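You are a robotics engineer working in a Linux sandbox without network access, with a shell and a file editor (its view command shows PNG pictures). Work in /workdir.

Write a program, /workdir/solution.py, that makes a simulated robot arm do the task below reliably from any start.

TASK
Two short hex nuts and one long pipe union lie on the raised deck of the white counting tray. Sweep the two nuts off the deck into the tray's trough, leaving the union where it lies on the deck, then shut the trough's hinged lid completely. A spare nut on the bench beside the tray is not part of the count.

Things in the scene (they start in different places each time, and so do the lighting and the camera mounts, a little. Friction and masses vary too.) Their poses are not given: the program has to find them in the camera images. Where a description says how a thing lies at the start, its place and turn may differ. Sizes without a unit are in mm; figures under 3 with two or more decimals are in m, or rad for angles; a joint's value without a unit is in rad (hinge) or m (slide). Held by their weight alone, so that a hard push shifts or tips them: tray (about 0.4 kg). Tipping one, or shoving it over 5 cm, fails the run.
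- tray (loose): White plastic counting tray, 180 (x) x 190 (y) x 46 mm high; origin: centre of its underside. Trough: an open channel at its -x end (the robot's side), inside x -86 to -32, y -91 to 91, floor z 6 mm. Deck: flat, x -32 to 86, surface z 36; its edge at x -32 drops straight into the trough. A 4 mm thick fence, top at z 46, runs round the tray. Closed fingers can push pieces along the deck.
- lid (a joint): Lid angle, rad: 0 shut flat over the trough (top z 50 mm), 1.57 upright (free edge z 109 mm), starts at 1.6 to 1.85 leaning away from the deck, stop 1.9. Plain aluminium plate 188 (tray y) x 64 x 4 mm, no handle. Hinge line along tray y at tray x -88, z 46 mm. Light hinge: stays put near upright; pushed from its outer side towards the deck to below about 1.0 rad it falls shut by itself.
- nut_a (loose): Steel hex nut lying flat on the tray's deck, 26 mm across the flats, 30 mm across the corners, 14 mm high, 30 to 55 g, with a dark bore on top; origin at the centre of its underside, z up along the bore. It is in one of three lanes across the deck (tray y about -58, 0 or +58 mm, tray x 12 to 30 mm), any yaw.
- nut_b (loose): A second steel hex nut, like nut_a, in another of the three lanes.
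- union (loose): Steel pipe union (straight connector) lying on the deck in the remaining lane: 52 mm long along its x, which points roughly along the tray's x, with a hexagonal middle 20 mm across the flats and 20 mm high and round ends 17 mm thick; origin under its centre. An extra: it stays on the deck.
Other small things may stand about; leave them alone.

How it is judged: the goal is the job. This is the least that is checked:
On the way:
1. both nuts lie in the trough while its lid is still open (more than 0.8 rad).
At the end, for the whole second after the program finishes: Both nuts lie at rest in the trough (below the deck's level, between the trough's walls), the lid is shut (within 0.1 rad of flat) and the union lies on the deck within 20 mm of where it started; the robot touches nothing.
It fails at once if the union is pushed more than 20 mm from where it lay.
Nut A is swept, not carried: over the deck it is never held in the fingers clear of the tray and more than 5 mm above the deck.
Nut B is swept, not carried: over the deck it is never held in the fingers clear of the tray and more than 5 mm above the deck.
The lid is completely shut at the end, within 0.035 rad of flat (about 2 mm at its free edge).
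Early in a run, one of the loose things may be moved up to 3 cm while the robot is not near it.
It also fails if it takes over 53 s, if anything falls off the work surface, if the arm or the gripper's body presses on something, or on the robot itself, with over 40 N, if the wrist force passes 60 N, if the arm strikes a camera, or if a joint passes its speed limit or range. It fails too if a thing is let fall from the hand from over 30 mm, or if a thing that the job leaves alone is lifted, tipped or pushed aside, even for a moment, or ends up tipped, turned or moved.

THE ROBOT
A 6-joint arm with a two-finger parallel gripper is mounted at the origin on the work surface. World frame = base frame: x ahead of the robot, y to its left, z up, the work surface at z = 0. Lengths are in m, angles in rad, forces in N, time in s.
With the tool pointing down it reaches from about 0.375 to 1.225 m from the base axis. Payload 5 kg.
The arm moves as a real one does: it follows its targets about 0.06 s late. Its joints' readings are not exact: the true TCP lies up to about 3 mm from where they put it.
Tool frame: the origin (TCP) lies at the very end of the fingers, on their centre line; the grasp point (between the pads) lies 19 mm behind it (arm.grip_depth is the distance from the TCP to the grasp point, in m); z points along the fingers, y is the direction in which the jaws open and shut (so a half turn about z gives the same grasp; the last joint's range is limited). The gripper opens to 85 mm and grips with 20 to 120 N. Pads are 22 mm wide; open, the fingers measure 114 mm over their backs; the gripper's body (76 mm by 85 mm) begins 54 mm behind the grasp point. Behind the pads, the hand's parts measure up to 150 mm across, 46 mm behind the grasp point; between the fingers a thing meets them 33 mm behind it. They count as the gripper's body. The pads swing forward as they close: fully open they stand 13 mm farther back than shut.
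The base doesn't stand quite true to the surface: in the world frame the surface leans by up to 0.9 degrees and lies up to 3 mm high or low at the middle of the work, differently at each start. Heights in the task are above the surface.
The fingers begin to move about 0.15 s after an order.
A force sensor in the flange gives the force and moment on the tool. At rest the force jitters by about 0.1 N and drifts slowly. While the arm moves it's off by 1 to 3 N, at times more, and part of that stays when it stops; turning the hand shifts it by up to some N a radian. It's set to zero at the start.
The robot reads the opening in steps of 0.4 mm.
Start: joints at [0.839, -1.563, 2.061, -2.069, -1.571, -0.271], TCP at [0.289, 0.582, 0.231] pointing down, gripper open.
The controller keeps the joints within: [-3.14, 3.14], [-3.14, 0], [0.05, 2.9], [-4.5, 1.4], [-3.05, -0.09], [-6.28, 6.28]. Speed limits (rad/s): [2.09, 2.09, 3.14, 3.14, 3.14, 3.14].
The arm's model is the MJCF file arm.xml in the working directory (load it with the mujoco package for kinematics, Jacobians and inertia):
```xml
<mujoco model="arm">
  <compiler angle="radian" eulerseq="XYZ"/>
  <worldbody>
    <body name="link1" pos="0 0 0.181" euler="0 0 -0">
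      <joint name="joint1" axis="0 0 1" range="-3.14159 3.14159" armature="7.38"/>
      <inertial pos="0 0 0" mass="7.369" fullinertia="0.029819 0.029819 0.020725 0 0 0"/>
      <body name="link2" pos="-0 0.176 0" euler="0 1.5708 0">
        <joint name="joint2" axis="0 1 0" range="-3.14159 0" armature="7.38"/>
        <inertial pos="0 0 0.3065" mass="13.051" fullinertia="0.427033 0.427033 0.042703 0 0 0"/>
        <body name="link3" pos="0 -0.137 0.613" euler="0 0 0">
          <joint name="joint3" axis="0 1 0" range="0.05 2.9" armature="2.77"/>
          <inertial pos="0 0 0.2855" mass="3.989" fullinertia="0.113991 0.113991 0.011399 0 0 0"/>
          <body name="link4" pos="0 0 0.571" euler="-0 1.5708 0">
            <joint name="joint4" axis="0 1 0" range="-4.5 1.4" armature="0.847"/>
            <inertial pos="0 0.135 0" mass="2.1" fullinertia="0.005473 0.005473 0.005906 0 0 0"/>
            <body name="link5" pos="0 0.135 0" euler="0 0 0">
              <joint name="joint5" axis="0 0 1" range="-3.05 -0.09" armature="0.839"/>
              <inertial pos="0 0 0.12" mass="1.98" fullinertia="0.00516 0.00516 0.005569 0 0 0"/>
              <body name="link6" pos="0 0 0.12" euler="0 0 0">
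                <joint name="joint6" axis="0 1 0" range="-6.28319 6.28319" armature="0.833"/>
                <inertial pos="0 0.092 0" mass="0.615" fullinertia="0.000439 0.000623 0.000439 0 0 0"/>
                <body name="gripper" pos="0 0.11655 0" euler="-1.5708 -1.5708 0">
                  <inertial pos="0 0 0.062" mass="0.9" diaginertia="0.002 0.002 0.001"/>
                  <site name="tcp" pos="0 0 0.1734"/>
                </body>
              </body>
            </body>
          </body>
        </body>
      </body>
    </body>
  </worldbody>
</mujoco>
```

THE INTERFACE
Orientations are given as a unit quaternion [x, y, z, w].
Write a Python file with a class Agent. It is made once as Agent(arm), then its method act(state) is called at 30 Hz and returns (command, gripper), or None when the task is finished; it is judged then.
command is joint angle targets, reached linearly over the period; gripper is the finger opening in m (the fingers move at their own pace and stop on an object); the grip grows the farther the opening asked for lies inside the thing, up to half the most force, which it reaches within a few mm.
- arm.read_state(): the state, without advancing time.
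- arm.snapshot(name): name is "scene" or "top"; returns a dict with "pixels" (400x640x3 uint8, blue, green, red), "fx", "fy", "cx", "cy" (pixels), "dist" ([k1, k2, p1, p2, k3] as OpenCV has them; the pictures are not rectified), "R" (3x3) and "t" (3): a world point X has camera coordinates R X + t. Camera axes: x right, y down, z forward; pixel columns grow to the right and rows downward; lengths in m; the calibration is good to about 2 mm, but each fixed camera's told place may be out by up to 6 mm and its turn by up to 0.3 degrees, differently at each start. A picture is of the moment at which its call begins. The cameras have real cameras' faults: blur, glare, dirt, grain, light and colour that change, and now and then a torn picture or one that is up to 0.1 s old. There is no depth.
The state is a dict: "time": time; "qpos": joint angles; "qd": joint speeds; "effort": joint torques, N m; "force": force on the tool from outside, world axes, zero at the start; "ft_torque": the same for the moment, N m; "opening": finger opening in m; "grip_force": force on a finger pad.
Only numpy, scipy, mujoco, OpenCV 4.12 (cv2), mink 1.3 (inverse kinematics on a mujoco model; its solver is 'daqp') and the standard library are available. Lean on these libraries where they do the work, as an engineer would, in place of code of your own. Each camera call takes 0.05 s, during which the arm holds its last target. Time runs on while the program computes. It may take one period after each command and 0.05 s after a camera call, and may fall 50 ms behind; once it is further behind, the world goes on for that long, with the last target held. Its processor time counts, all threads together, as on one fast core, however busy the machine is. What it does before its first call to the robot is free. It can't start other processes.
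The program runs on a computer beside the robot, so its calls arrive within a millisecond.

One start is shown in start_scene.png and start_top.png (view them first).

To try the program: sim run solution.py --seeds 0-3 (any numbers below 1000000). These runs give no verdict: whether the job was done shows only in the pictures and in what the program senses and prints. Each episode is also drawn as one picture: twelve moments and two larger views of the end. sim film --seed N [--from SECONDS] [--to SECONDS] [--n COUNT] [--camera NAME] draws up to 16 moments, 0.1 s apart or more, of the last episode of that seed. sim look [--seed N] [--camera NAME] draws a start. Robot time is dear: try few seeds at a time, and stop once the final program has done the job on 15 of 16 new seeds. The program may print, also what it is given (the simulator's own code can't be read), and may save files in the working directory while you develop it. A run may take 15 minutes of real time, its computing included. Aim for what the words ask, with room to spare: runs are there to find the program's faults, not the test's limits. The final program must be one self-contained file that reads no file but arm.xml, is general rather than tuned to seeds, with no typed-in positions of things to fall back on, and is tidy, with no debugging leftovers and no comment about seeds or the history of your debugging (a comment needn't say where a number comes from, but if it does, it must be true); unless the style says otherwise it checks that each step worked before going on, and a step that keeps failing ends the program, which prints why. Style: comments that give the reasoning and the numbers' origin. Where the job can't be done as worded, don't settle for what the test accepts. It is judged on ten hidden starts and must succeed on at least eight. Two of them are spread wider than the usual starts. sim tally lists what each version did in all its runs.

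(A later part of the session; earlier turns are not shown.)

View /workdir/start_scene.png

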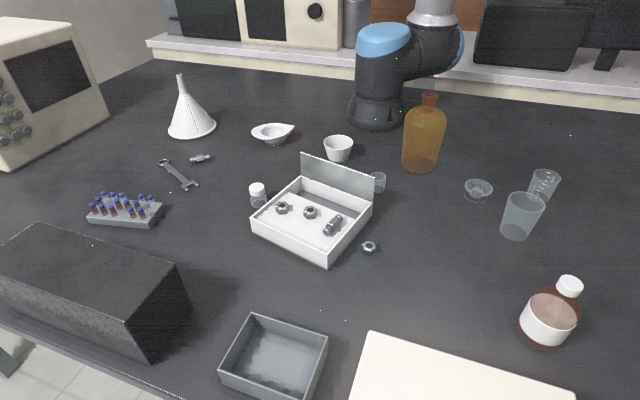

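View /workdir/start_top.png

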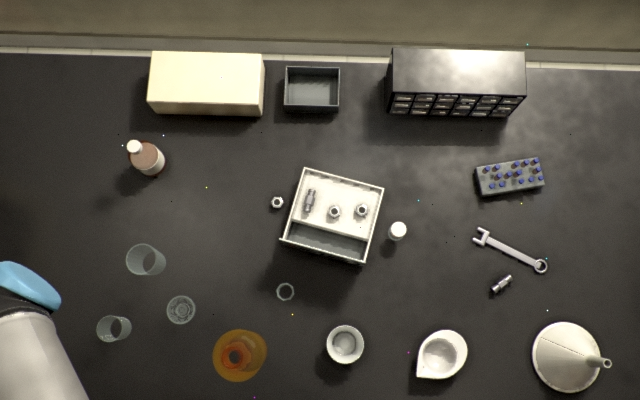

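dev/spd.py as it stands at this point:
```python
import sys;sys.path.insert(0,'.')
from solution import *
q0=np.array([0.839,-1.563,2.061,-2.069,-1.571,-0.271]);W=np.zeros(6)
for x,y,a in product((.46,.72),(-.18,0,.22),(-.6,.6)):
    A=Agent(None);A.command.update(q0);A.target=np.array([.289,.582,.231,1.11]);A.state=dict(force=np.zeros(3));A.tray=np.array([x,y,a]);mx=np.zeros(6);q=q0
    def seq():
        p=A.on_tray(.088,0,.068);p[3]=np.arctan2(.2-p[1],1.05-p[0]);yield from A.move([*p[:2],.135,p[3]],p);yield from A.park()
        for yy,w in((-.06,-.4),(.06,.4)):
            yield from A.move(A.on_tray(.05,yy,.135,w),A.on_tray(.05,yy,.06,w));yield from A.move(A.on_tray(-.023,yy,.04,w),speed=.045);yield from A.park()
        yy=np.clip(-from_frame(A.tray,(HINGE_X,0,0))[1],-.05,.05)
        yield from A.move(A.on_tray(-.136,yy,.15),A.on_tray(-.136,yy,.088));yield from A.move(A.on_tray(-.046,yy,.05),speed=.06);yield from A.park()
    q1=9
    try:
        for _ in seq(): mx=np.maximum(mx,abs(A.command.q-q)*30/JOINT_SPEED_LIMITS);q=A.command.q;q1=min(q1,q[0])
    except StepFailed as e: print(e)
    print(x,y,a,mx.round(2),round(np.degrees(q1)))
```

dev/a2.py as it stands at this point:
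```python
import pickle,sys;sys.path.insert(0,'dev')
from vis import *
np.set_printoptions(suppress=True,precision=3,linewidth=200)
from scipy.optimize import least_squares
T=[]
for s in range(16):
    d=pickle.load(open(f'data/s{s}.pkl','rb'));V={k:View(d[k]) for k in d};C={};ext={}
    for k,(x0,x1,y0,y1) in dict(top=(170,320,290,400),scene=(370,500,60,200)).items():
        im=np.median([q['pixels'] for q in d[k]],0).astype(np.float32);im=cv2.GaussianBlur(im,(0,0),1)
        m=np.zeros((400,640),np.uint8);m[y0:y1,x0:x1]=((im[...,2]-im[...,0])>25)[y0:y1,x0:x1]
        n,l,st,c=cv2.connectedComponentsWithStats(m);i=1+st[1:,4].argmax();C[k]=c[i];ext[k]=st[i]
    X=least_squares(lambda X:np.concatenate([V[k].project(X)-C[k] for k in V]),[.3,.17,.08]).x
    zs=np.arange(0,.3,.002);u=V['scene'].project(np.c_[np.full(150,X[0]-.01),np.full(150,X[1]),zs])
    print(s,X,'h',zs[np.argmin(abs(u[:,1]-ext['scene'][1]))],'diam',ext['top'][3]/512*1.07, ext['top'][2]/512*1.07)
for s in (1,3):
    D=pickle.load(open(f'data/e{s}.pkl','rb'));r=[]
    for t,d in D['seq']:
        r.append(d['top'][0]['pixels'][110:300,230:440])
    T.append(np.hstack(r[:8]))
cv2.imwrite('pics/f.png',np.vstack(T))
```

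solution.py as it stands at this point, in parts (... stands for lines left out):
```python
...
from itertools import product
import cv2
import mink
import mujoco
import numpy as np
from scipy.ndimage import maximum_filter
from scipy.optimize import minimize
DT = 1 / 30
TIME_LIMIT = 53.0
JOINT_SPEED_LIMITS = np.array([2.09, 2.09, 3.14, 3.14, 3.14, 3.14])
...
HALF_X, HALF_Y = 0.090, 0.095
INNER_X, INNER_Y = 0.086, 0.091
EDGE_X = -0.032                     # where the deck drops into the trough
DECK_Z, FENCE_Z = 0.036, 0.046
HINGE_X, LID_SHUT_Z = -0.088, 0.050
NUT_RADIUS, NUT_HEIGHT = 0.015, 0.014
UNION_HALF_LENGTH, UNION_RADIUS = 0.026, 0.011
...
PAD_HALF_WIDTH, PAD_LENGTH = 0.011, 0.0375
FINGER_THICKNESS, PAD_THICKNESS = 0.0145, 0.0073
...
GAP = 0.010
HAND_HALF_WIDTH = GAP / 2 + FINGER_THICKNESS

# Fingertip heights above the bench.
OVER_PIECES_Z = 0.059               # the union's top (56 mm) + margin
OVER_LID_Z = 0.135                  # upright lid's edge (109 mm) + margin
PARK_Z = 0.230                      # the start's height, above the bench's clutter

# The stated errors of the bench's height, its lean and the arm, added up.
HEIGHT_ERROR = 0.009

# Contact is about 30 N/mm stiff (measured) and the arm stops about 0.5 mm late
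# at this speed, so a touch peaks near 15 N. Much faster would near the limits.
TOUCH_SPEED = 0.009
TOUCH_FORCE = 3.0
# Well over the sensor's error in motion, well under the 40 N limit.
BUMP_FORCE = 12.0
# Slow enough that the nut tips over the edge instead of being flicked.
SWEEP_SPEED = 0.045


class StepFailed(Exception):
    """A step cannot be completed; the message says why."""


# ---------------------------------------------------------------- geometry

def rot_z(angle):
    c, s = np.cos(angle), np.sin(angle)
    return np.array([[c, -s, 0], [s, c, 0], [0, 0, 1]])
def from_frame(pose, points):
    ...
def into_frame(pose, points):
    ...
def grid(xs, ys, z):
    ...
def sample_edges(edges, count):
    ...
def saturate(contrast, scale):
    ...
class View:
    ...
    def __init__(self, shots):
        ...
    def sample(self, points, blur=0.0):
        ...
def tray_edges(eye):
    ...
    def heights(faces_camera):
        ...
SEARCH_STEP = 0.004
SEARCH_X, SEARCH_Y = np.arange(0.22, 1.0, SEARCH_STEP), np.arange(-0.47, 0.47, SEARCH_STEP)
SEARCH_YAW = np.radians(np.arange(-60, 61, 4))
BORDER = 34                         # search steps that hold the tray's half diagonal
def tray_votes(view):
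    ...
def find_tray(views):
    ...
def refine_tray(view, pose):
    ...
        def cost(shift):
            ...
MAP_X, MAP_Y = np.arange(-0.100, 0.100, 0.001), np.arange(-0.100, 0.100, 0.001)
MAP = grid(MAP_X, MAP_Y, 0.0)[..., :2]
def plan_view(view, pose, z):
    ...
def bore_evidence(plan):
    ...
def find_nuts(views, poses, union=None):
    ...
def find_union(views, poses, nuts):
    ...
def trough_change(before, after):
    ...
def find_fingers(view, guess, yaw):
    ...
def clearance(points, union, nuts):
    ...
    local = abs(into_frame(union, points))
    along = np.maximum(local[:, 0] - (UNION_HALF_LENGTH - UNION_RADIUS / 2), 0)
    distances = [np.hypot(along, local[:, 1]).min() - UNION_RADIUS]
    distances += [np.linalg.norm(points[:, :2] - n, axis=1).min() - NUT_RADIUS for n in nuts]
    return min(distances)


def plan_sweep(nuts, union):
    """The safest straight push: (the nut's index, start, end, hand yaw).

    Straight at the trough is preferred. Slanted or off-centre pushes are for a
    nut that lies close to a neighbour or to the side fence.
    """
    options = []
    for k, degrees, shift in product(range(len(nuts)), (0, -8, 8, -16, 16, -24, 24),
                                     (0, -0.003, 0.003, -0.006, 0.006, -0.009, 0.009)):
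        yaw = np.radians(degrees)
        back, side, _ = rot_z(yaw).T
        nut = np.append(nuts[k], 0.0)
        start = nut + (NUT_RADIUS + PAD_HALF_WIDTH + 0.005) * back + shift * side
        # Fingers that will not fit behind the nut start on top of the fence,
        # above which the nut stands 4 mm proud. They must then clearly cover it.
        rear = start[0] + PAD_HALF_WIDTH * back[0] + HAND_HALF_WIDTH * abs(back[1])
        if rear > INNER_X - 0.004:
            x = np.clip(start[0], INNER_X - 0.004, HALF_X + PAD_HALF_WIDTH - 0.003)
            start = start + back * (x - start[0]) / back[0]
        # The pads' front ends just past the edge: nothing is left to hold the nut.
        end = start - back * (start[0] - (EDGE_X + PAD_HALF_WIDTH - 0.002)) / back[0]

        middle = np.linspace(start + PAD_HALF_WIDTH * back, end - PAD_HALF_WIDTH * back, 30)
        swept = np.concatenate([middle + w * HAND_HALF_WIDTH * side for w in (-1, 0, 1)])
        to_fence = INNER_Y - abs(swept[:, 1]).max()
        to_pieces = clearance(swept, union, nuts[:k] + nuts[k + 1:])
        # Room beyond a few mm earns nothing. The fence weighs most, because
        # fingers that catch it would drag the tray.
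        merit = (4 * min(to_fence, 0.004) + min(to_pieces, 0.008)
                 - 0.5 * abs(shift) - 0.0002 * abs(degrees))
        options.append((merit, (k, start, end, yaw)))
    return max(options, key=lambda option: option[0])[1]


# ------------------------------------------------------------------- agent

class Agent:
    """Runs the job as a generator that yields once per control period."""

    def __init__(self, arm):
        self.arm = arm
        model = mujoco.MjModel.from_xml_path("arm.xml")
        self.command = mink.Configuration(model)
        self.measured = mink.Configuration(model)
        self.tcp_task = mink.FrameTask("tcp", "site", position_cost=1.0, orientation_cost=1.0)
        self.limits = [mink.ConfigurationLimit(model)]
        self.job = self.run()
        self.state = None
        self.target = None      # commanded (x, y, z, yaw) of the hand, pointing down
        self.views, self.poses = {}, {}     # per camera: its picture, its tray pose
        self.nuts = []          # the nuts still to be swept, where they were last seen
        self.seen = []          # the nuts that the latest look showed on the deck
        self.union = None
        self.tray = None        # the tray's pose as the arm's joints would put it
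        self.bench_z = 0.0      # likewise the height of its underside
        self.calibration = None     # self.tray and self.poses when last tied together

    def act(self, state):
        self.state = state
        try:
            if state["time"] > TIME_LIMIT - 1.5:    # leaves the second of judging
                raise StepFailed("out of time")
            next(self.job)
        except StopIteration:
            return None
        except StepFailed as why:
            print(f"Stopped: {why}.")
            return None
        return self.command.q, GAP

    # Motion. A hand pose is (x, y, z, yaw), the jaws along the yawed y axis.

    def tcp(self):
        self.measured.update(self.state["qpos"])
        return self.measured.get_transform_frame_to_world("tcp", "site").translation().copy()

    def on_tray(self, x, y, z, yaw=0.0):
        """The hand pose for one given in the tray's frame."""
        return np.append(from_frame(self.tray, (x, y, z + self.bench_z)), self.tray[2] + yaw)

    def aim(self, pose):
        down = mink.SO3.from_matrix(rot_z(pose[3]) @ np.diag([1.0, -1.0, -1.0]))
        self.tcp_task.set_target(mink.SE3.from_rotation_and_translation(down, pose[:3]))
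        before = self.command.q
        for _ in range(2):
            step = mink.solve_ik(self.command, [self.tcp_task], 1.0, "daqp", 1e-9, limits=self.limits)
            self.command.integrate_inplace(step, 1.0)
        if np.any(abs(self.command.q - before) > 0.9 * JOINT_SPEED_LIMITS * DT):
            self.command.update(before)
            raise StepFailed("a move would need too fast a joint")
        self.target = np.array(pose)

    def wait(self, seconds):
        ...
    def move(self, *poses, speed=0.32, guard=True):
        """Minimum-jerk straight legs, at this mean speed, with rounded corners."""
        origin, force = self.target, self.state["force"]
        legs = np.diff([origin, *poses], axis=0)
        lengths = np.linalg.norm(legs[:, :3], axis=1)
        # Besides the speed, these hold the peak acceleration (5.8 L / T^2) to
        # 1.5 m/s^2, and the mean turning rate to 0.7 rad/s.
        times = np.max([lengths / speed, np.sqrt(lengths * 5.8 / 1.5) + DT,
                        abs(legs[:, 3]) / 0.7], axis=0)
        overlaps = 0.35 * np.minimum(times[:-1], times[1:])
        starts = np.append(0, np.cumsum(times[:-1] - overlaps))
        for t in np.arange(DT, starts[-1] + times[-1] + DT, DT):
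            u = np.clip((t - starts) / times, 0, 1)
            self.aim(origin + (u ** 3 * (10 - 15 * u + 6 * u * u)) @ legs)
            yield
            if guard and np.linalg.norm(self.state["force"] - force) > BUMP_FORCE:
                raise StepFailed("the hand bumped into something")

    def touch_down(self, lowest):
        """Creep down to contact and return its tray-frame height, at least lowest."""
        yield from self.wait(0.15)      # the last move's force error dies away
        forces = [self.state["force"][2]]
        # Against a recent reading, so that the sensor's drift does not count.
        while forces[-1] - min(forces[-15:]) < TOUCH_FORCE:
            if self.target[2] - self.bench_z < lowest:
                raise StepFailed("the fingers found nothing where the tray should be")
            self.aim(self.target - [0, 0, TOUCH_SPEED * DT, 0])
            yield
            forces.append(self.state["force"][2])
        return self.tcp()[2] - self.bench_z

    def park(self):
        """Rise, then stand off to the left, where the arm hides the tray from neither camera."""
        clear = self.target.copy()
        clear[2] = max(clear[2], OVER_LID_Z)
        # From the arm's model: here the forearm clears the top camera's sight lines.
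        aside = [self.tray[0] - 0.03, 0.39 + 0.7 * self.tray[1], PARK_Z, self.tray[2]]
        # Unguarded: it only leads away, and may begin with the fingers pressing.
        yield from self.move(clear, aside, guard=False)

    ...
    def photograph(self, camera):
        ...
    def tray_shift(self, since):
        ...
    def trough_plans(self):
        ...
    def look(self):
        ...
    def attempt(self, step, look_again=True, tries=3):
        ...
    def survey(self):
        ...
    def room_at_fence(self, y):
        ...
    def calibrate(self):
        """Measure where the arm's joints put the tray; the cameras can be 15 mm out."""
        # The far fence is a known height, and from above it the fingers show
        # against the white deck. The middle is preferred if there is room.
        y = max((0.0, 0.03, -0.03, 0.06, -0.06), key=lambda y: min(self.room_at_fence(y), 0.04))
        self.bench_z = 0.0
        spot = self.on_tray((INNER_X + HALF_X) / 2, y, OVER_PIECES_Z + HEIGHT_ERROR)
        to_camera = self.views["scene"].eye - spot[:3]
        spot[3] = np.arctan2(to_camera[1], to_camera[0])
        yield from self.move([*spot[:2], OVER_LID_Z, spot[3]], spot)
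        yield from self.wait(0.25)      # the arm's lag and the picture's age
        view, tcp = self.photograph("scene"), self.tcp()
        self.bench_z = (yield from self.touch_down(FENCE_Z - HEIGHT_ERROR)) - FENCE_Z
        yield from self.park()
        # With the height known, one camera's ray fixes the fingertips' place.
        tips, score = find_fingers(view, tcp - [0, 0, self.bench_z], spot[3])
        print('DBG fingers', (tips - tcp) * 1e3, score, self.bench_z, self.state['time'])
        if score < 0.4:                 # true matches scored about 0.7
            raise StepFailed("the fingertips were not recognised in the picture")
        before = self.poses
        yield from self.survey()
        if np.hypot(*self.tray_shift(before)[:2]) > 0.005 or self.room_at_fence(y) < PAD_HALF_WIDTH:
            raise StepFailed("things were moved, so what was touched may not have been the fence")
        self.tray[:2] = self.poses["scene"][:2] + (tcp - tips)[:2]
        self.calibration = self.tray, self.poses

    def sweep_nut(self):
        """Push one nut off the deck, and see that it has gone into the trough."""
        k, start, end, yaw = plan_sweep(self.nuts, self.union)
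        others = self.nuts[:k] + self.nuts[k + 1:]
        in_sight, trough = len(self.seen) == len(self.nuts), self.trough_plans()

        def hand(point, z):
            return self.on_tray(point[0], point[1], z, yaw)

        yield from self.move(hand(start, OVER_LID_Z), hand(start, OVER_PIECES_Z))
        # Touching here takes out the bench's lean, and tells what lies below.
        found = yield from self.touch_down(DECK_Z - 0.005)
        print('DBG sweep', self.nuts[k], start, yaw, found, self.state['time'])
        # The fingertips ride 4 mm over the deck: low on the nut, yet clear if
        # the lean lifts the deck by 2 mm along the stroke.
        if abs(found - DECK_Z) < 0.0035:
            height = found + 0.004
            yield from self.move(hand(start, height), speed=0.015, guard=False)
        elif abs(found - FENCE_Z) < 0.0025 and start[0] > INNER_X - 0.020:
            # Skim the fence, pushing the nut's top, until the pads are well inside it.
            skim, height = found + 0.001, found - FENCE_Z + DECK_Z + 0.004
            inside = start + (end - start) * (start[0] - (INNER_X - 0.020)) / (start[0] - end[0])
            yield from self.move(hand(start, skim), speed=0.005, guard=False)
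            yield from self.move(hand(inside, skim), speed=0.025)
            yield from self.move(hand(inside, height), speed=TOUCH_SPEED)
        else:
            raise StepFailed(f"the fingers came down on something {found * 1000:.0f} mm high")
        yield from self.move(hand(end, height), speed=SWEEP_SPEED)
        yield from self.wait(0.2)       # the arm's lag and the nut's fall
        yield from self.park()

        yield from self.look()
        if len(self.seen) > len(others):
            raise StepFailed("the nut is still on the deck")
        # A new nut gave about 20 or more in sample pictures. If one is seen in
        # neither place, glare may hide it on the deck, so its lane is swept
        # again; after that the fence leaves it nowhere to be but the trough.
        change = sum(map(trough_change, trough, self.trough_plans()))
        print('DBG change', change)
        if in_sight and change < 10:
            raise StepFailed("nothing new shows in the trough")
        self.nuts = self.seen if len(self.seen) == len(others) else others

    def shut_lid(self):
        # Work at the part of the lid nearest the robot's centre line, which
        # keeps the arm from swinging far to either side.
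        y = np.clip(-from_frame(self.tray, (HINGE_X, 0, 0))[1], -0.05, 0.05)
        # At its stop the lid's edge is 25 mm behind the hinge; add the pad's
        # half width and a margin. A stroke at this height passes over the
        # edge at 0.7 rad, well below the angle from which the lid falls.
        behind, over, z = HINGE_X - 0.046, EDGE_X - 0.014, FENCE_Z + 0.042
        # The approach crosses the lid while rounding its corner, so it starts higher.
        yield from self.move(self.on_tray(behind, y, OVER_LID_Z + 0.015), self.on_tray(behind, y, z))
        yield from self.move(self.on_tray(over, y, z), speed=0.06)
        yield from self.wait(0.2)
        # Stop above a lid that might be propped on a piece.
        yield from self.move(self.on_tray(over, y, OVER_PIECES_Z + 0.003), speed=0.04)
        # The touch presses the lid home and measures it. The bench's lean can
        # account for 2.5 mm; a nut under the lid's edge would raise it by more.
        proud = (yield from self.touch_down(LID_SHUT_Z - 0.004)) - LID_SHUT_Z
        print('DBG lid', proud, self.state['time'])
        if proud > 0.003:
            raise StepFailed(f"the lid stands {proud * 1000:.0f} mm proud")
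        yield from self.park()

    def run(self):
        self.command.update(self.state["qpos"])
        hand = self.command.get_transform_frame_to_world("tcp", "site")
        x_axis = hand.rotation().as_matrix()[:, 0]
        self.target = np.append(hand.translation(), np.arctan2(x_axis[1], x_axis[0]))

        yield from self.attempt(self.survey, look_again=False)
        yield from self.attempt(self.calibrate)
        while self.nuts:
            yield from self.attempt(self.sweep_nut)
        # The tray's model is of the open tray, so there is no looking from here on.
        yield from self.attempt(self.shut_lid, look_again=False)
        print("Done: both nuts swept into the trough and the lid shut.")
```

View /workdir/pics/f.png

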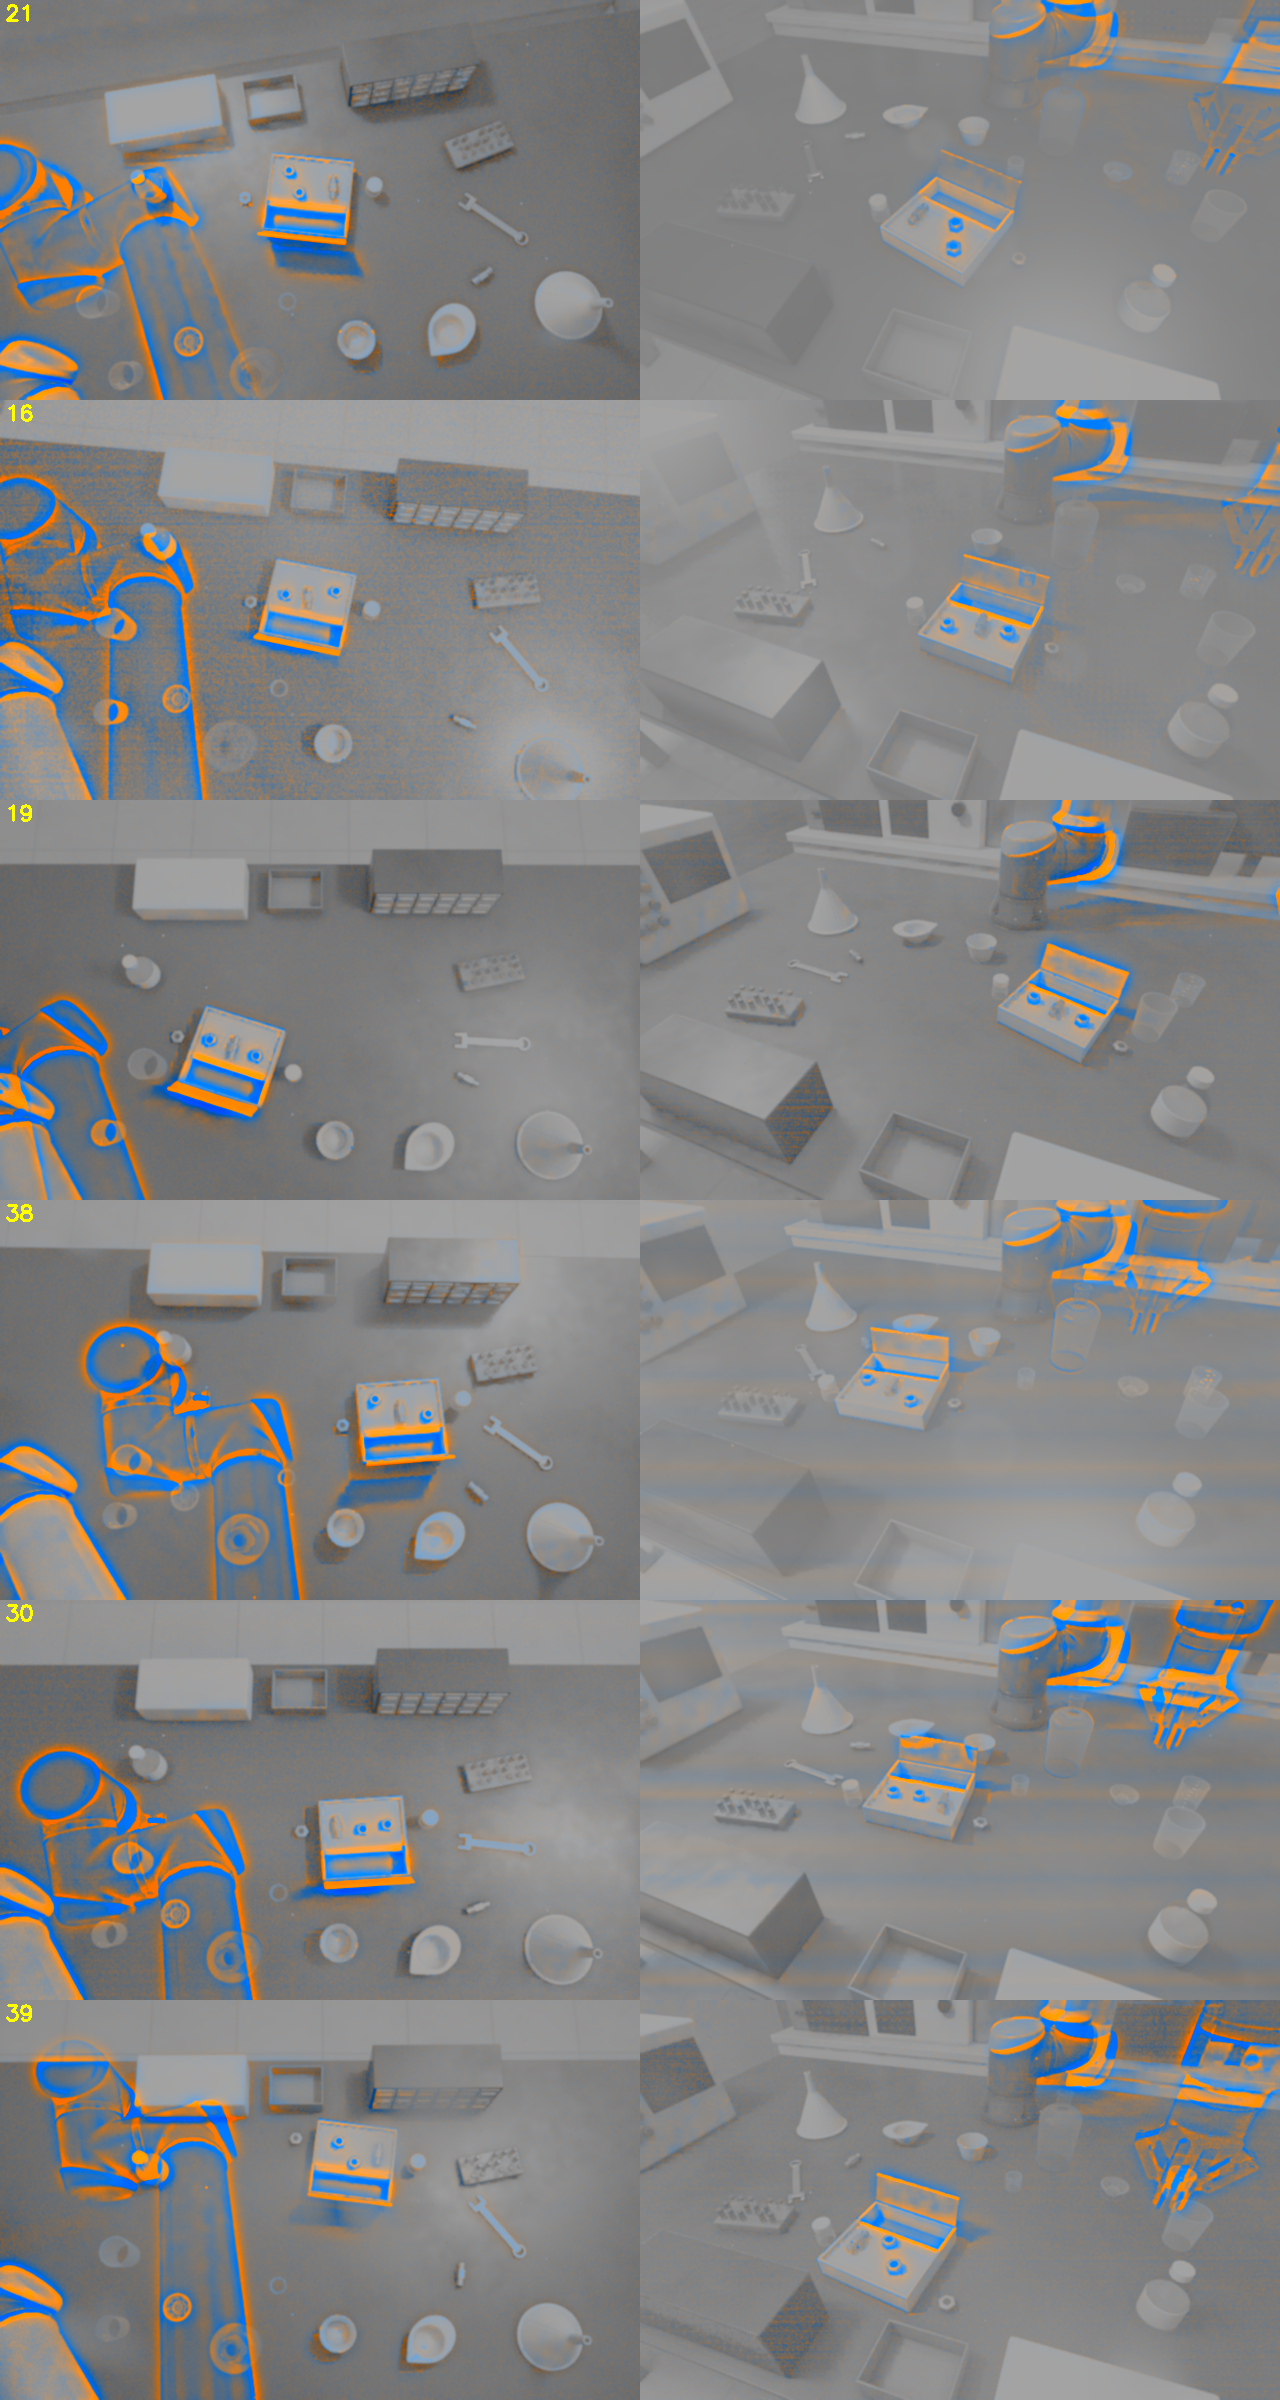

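```bash
cd /workdir; sim film --seed 38 --from 20 --to 32 --n 16 --camera scene; cat > dev/q1.py <<'E'
import pickle,sys;sys.path.insert(0,'.')
from solution import *
for s in (38,30,39,11):
    rec,L=pickle.load(open(f'data/r{s}.pkl','rb'))
    q1=np.degrees(np.arctan2(L[:,2],L[:,1])-np.arcsin(.174/np.hypot(L[:,1],L[:,2])))
    print(s,[(round(t),round(q1[(L[:,0]>=t)&(L[:,0]<t+2)].min(),1)) for t in range(2,32,2)])
    x=[q for q in rec if q[0]=='scene'];a=View(x[0][2]);cal=a.cal;X=cal['R']@[.243,.172,.08]+cal['t'];u,v=int(cal['fx']*X[0]/X[2]+cal['cx']),int(cal['fy']*X[1]/X[2]+cal['cy'])
    def crop(q):
        im=np.median([k['pixels'] for k in q[2]],0).astype(np.float32)[v-25:v+40,u-32:u+32];return cv2.GaussianBlur(im[...,2]-im[...,0],(0,0),1)
    for q in x[1:]:
        try: print('  t%.0f'%q[1],cv2.findTransformECC(crop(x[0]),crop(q),np.eye(2,3,dtype=np.float32),cv2.MOTION_TRANSLATION)[1][:,2].round(2),end='')
        except Exception: pass
    print()
E
python dev/q1.py
```

```text
picture: /workdir/pics/part_0_38.png
38 [(2, np.float64(-34.0)), (4, np.float64(-34.0)), (6, np.float64(-34.0)), (8, np.float64(-25.9)), (10, np.float64(-26.7)), (12, np.float64(-27.5)), (14, np.float64(-33.3)), (16, np.float64(-33.3)), (18, np.float64(-36.2)), (20, np.float64(-38.9)), (22, np.float64(-38.9)), (24, np.float64(-43.5)), (26, np.float64(-42.8)), (28, np.float64(-45.0)), (30, np.float64(-44.1))]
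  t4 [ 0.06 -0.42]  t8 [-0.   -0.21]  t18 [ 0.02 -0.25]  t27 [-0.81  2.26]  t36 [-0.87  2.56]
30 [(2, np.float64(-26.1)), (4, np.float64(-26.1)), (6, np.float64(-26.1)), (8, np.float64(-27.8)), (10, np.float64(-27.9)), (12, np.float64(-28.3)), (14, np.float64(-32.6)), (16, np.float64(-31.4)), (18, np.float64(-32.5)), (20, np.float64(-32.5)), (22, np.float64(-37.1)), (24, np.float64(-38.0)), (26, np.float64(-14.6)), (28, np.float64(-37.1)), (30, np.float64(-29.4))]
  t4 [-0.18  1.36]  t8 [-0.02  0.17]  t17 [-0.05  0.26]  t27 [-0.56  1.27]  t35 [-0.45  0.5 ]
39 [(2, np.float64(-20.6)), (4, np.float64(-20.6)), (6, np.float64(-20.6)), (8, np.float64(-21.7)), (10, np.float64(-22.1)), (12, np.float64(-22.2)), (14, np.float64(-23.2)), (16, np.float64(-8.2)), (18, np.float64(-17.8)), (20, np.float64(-18.0)), (22, np.float64(-19.3)), (24, np.float64(-19.5)), (26, np.float64(-19.0)), (28, np.float64(-20.8)), (30, np.float64(-18.9))]
  t4 [0.01 0.17]  t8 [ 0.02 -0.09]  t17 [-0.05 -0.02]  t26 [ 0.01 -0.07]  t34 [-0.   -0.04]
11 [(2, np.float64(-15.6)), (4, np.float64(-15.6)), (6, np.float64(-15.6)), (8, np.float64(-14.1)), (10, np.float64(-25.3)), (12, np.float64(-26.1)), (14, np.float64(-26.5)), (16, np.float64(-10.1)), (18, np.float64(-15.7)), (20, np.float64(-15.7)), (22, np.float64(-15.3)), (24, np.float64(-18.2)), (26, np.float64(-20.4)), (28, np.float64(-20.1)), (30, np.float64(-20.1))]
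  t4 [-0.17  0.08]  t9 [-0.1   0.09]  t17 [-0.09  0.09]  t24 [0.05 0.01]  t32 [ 0.03 -0.02]
```

View /workdir/pics/part_0_38.png

```bash
cd /workdir; cat > dev/q2.py <<'E'
import pickle,sys;sys.path.insert(0,'.')
from solution import *
R=[]
for f,ts in (('r38',None),('r30',None),('e3',1)):
    D=pickle.load(open(f'data/{f}.pkl','rb'))
    x=[q[2] for q in D[0] if q[0]=='scene'] if not ts else [D['seq'][0][1]['scene'],D['seq'][2][1]['scene'],D['pre']['scene'],D['fing']['scene'],D['fing1']['scene']]
    cal=x[0][0];X=cal['R']@[.243,.172,.1]+cal['t'];u,v=int(cal['fx']*X[0]/X[2]+cal['cx']),int(cal['fy']*X[1]/X[2]+cal['cy'])
    r=[]
    for q in [x[0],x[1],x[-3],x[-2],x[-1]]:
        im=cv2.resize(np.median([k['pixels'] for k in q],0).astype(np.uint8)[v-70:v+55,u-45:u+45],None,fx=4,fy=4,interpolation=cv2.INTER_CUBIC);im[::40,::4]=255;im[::4,::40]=255;r.append(im)
    R.append(np.hstack(r))
cv2.imwrite('pics/f.png',np.vstack(R))
E
python dev/q2.py
```

View /workdir/pics/f.png

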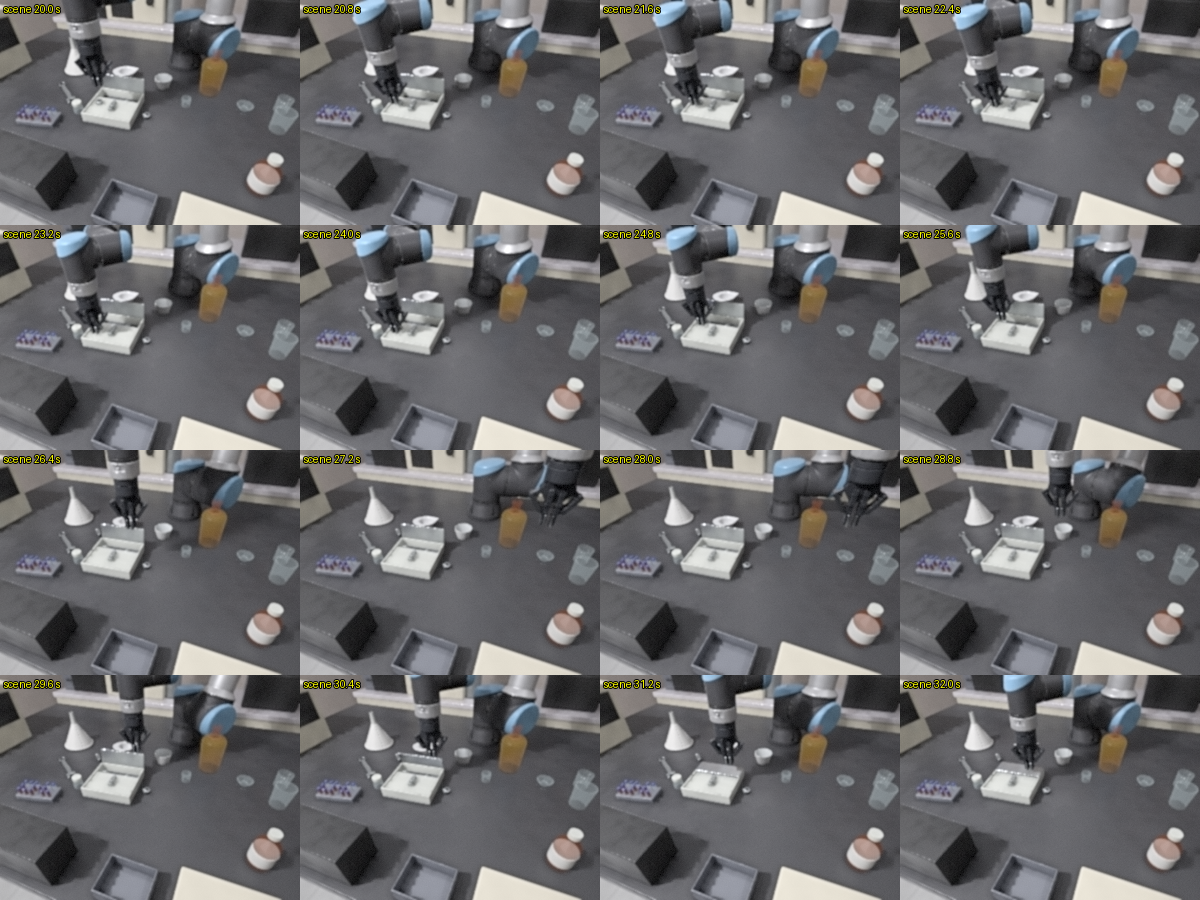

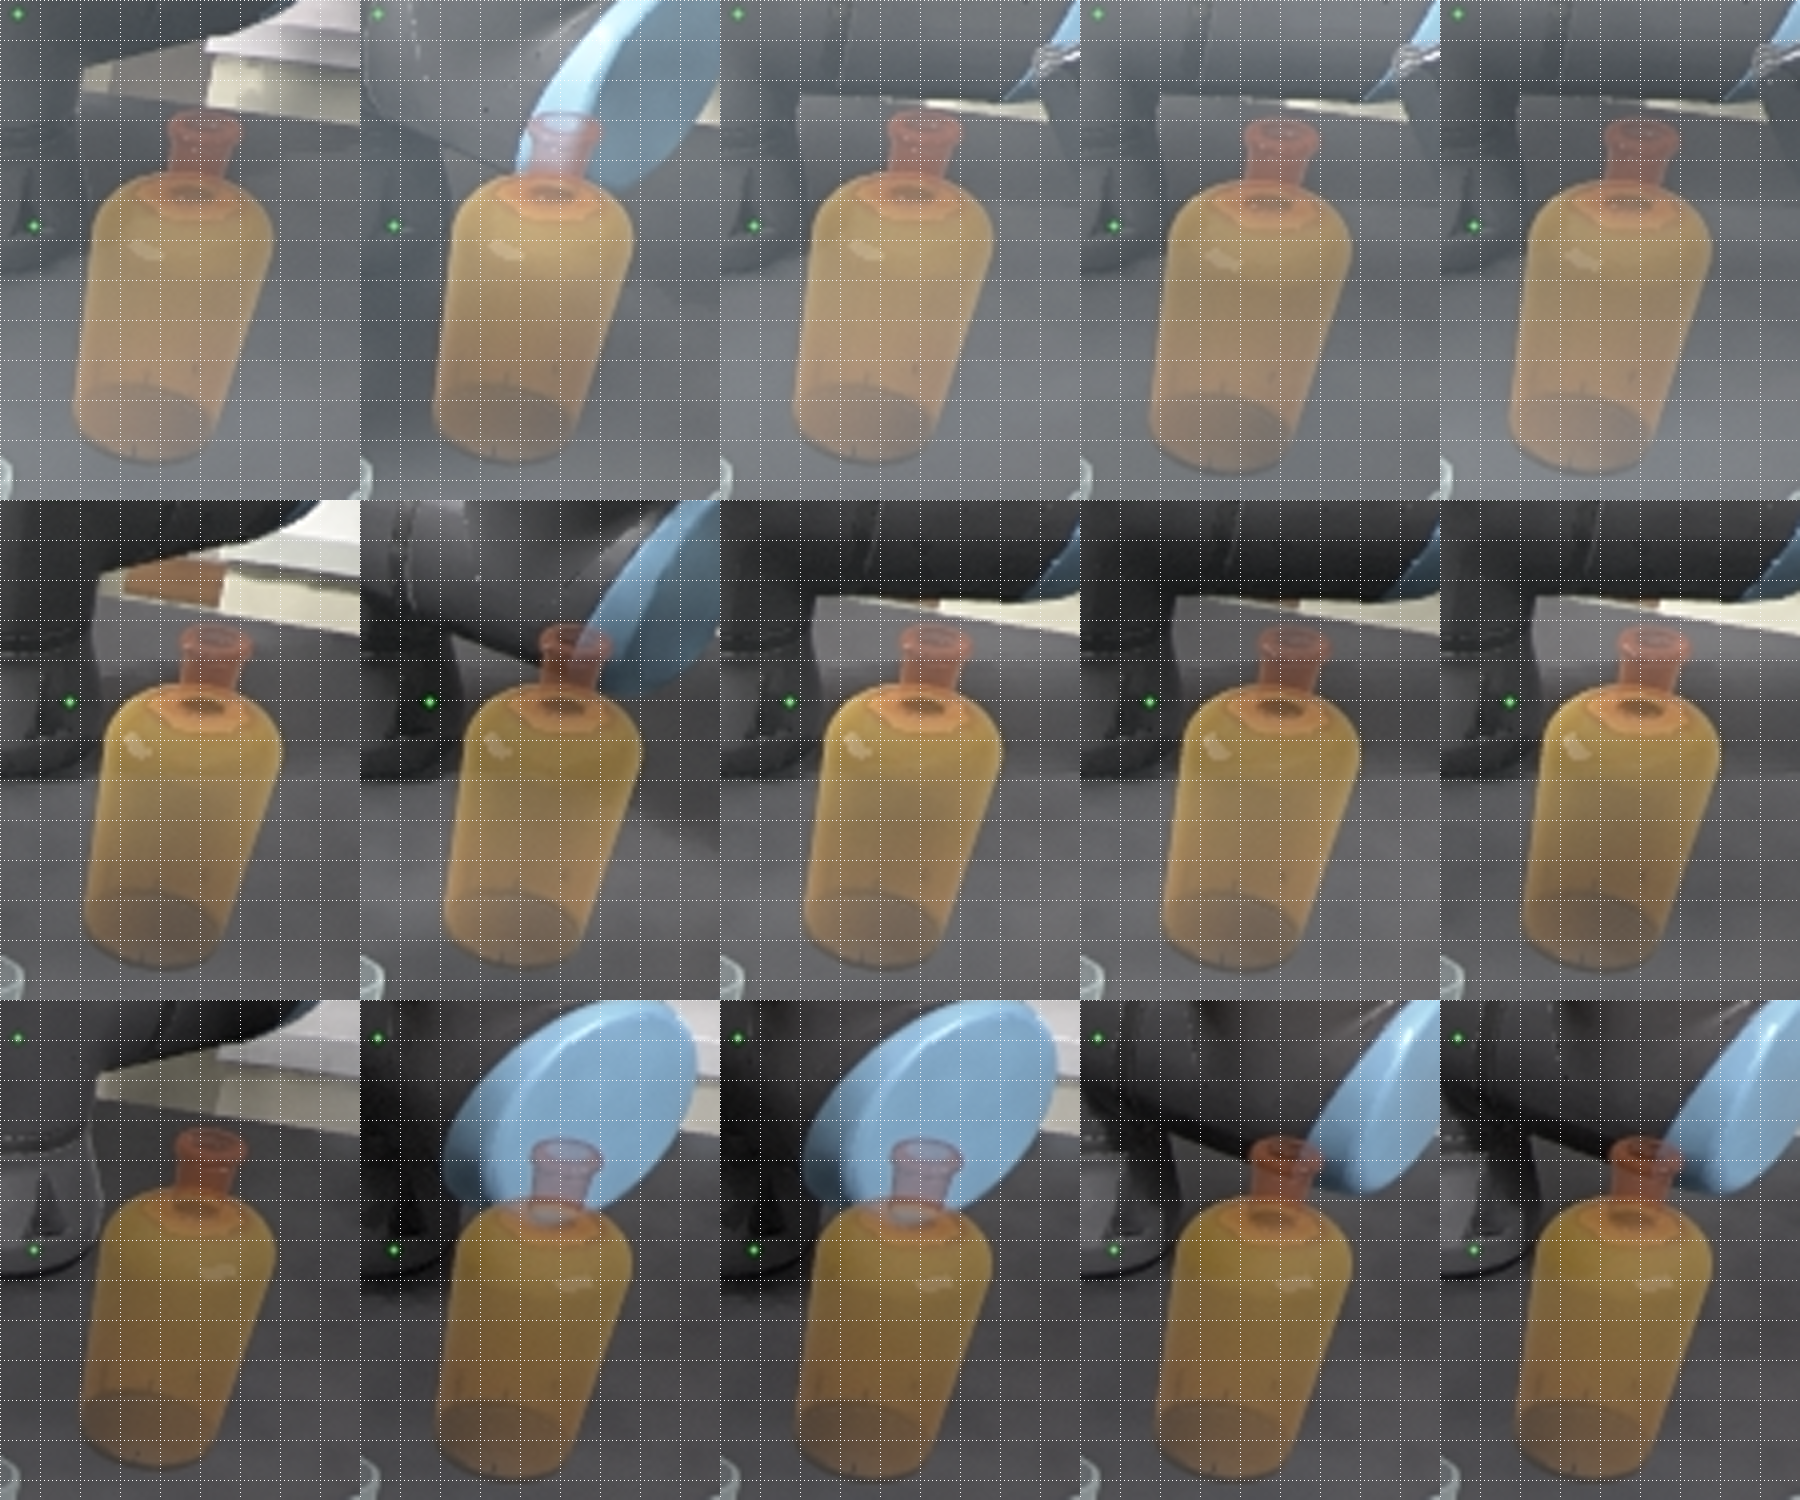

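```bash
cd /workdir; python - <<'E'
s=open('solution.py').read()
def rep(a,b):
    global s
    assert s.count(a)==1,(s.count(a),a)
    s=s.replace(a,b)
def between(a,b,new):
    global s
    i=s.index(a);j=s.index(b,i) if b else len(s);s=s[:i]+new+s[j:]
rep('''

class StepFailed''','''
# The shoulder's housing sticks out to the left, low over the bench, and was
# measured to meet the clutter beside the base when joint 1 passes -0.63 rad.
# To reach further right the hand leans instead, which keeps the wrist left.
SHOULDER_LIMIT = -0.58
MAX_LEAN = 0.52                     # beyond this the upper finger rides over a nut
# From arm.xml: the wrist's centre lies this far left of the base's axis, and
# this far behind the TCP.
WRIST_OFFSET, WRIST_TO_TCP = 0.174, 0.290


class StepFailed''')
rep('''def plan_sweep(''','''def overreach(point):
    """How far right of an upright hand's reach, at the shoulder's limit, a point lies."""
    return max(WRIST_OFFSET - rot_z(SHOULDER_LIMIT)[:, 1] @ point[:3], 0.0)


def lean_for(point, yaw):
    """The sideways lean that lets the hand reach point within the shoulder's limit."""
    lever = WRIST_TO_TCP * max(np.cos(yaw - SHOULDER_LIMIT), 0.1)
    return np.arcsin(min(overreach(point) / lever, np.sin(MAX_LEAN)))


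def tip_dip(lean):
    """How far a leaning hand's lower pad reaches below the TCP."""
    return (GAP / 2 + PAD_THICKNESS) * np.sin(lean)


def plan_sweep(''')
rep("# commanded (x, y, z, yaw) of the hand, pointing down","# the commanded hand pose")
rep('''    # Motion. A hand pose is (x, y, z, yaw), the jaws along the yawed y axis.
''','''    # Motion. A hand pose is (x, y, z, yaw, lean): the fingers point down, the
    # jaws lie along the yawed y axis, and the hand leans towards +y. z is the
    # height of the fingers' lowest point.
''')
between("    def on_tray(","        before = self.command.q",'''    def on_tray(self, x, y, z, yaw=0.0, upright=False):
        """The hand pose for a place given in the tray's frame."""
        point, yaw = from_frame(self.tray, (x, y, z + self.bench_z)), self.tray[2] + yaw
        return np.array([*point, yaw, 0.0 if upright else lean_for(point, yaw)])

    def aim(self, pose):
        x, y, z, yaw, lean = pose
        turn = mink.SO3.from_z_radians(yaw) @ mink.SO3.from_x_radians(np.pi - lean)
        tcp = np.array([x, y, z + tip_dip(lean)])
        self.tcp_task.set_target(mink.SE3.from_rotation_and_translation(turn, tcp))
''')
rep("abs(legs[:, 3]) / 0.7]","abs(legs[:, 3:]).max(axis=1) / 0.7]")
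rep("[0, 0, TOUCH_SPEED * DT, 0]","[0, 0, TOUCH_SPEED * DT, 0, 0]")
rep("        return self.tcp()[2] - self.bench_z\n","        return self.tcp()[2] - tip_dip(self.target[4]) - self.bench_z\n")
rep("PARK_Z, self.tray[2]]","PARK_Z, self.tray[2], 0.0]")
rep('''        # against the white deck. The middle is preferred if there is room.
        y = max((0.0, 0.03, -0.03, 0.06, -0.06), key=lambda y: min(self.room_at_fence(y), 0.04))
        self.bench_z = 0.0
        spot = self.on_tray((INNER_X + HALF_X) / 2, y, OVER_PIECES_Z + HEIGHT_ERROR)
''','''        # against the white deck. The spot needs room from the pieces, and to be
        # within an upright hand's reach; of equal ones the most central is taken.
        x, self.bench_z = (INNER_X + HALF_X) / 2, 0.0
        y = max((0.0, 0.03, -0.03, 0.06, -0.06), key=lambda y: (
            min(self.room_at_fence(y), 0.035) - overreach(self.on_tray(x, y, FENCE_Z))))
        spot = self.on_tray(x, y, OVER_PIECES_Z + HEIGHT_ERROR, upright=True)
''')
rep("[*spot[:2], OVER_LID_Z, spot[3]], spot","[*spot[:2], OVER_LID_Z, *spot[3:]], spot")
rep('''            return self.on_tray(point[0], point[1], z, yaw)
''','''            # Over the fence both pads must be level, to catch the nut's top.
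            over_fence = point[0] > INNER_X - 0.010
            return self.on_tray(point[0], point[1], z, yaw, upright=over_fence)
''')
rep('''            yield from self.move(hand(inside, skim), speed=0.025)
''','''            yield from self.move(self.on_tray(*inside[:2], skim, yaw, upright=True), speed=0.025)
''')
rep("-0.05, 0.05)\n","-0.07, 0.07)\n")
rep("self.touch_down(LID_SHUT_Z - 0.004)","self.touch_down(LID_SHUT_Z - 0.006)")
rep("self.target = np.append(hand.translation(), np.arctan2(x_axis[1], x_axis[0]))","self.target = np.array([*hand.translation(), np.arctan2(x_axis[1], x_axis[0]), 0.0])")
rep('''        # The fingertips ride 4 mm over the deck: low on the nut, yet clear if
        # the lean lifts the deck by 2 mm along the stroke.''','''        # The fingertips ride 3.5 mm over the deck: low on the nut, yet clear if
        # the bench's slope lifts the deck by 2 mm along the stroke.''')
rep("height = found + 0.004","height = found + 0.0035");rep("DECK_Z + 0.004\n            inside","DECK_Z + 0.0035\n            inside")
s=s.replace("bench's lean","bench's slope").replace("its lean and the arm","its slope and the arm")
open('solution.py','w').write(s)
E
cat > dev/spd.py <<'E'
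import sys,pickle,os;sys.path.insert(0,'.')
from solution import *
if not os.path.exists('data/lay.pkl'):
    O=[]
    for s in range(48):
        d=pickle.load(open(f'data/s{s}.pkl','rb'));V={k:View(d[k][:3]) for k in d};P={k:v[0] for k,v in find_tray(V).items()};N=find_nuts(V,P);O.append(((P['top']+P['scene'])/2,N,find_union(V,P,N)))
    pickle.dump(O,open('data/lay.pkl','wb'))
O=pickle.load(open('data/lay.pkl','rb'))
O+=[(np.array([x,y,a]),[np.array([nx,-.06]),np.array([.02,.058])],np.array([.02,0,0])) for x,y in((.46,-.18),(.5,-.15)) for a in(-.35,.35) for nx in(.02,.05)]
q0=np.array([0.839,-1.563,2.061,-2.069,-1.571,-0.271])
class B(Agent):
    def touch_down(s,lowest):
        x=into_frame(s.tray,s.target[:3])[0];z=.05 if x<-.04 else .046 if x>.078 else .036
        yield from s.move(np.r_[s.target[:2],z,s.target[3:]],speed=.009);return z
    def trough_plans(s): return []
    def look(s):
        s.seen=[];yield
import solution;solution.print=lambda *a:None
for i,(p,N,U) in enumerate(O):
    A=B(None);A.command.update(q0);A.target=np.array([.289,.582,.231,1.11,0]);A.state=dict(force=np.zeros(3),time=0);A.tray=p;A.nuts=N;A.union=U;mx=np.zeros(6);q=q0;q1=9;ln=0;n=0
    def seq():
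        yield from A.park()
        while A.nuts: yield from A.sweep_nut()
        yield from A.shut_lid()
    try:
        for _ in seq(): mx=np.maximum(mx,abs(A.command.q-q)*30/JOINT_SPEED_LIMITS);q=A.command.q;q1=min(q1,q[0]);ln=max(ln,A.target[4]);n+=1
    except StepFailed as e: print(e)
    if ln>0 or mx.max()>.7: print(i,p.round(2),mx.round(2),'q1 %.1f lean %.1f t %.1f'%(np.degrees(q1),np.degrees(ln),n/30))
c=pickle.load(open('data/s38.pkl','rb'))['top'][0]
def bp(u,v,z):
    e=-c['R'].T@c['t'];d=c['R'].T@[(u-c['cx'])/c['fx'],(v-c['cy'])/c['fy'],1];return (e+d*(z-e[2])/d[2]).round(3)
print('cabinet foot',bp(385,103,0),bp(505,105,0),'top edge if h=.12/.16',bp(388,82,.12),bp(388,82,.16),'box foot',bp(258,106,0))
E
python dev/spd.py
```

```text
24 [ 0.55 -0.09  0.01] [0.58 0.26 0.21 0.23 0.01 0.39] q1 -33.2 lean 2.1 t 25.0
30 [ 0.49 -0.1   0.06] [0.67 0.32 0.2  0.26 0.07 0.45] q1 -33.2 lean 10.9 t 25.5
31 [ 0.53 -0.15 -0.02] [0.6  0.25 0.18 0.24 0.04 0.4 ] q1 -33.2 lean 5.4 t 24.9
35 [ 0.57 -0.11  0.31] [0.6  0.26 0.21 0.23 0.02 0.4 ] q1 -33.2 lean 3.5 t 24.8
38 [ 0.51 -0.17  0.09] [0.58 0.31 0.19 0.32 0.15 0.39] q1 -33.2 lean 26.3 t 25.7
43 [ 0.53 -0.14  0.24] [0.59 0.27 0.21 0.24 0.1  0.4 ] q1 -33.2 lean 14.7 t 25.4
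45 [ 0.5  -0.11  0.22] [0.63 0.31 0.21 0.26 0.08 0.43] q1 -33.2 lean 14.7 t 25.4
48 [ 0.46 -0.18 -0.35] [0.61 0.31 0.15 0.28 0.2  0.41] q1 -33.2 lean 28.8 t 26.0
49 [ 0.46 -0.18 -0.35] [0.61 0.31 0.15 0.28 0.3  0.41] q1 -45.3 lean 28.8 t 26.7
50 [ 0.46 -0.18  0.35] [0.73 0.43 0.23 0.42 0.17 0.53] q1 -47.1 lean 29.8 t 25.2
51 [ 0.46 -0.18  0.35] [0.73 0.43 0.23 0.42 0.17 0.53] q1 -47.1 lean 29.8 t 25.9
52 [ 0.5  -0.15 -0.35] [0.61 0.27 0.17 0.25 0.13 0.41] q1 -33.2 lean 18.4 t 25.9
53 [ 0.5  -0.15 -0.35] [0.61 0.27 0.17 0.25 0.17 0.41] q1 -40.1 lean 18.4 t 26.6
54 [ 0.5  -0.15  0.35] [0.6  0.39 0.24 0.37 0.19 0.44] q1 -34.4 lean 29.8 t 25.1
55 [ 0.5  -0.15  0.35] [0.6  0.39 0.24 0.37 0.19 0.44] q1 -34.4 lean 29.8 t 25.8
cabinet foot [ 0.817 -0.136  0.   ] [ 0.819 -0.435  0.   ] top edge if h=.12/.16 [ 0.815 -0.127  0.12 ] [ 0.795 -0.121  0.16 ] box foot [0.802 0.18  0.   ]
```

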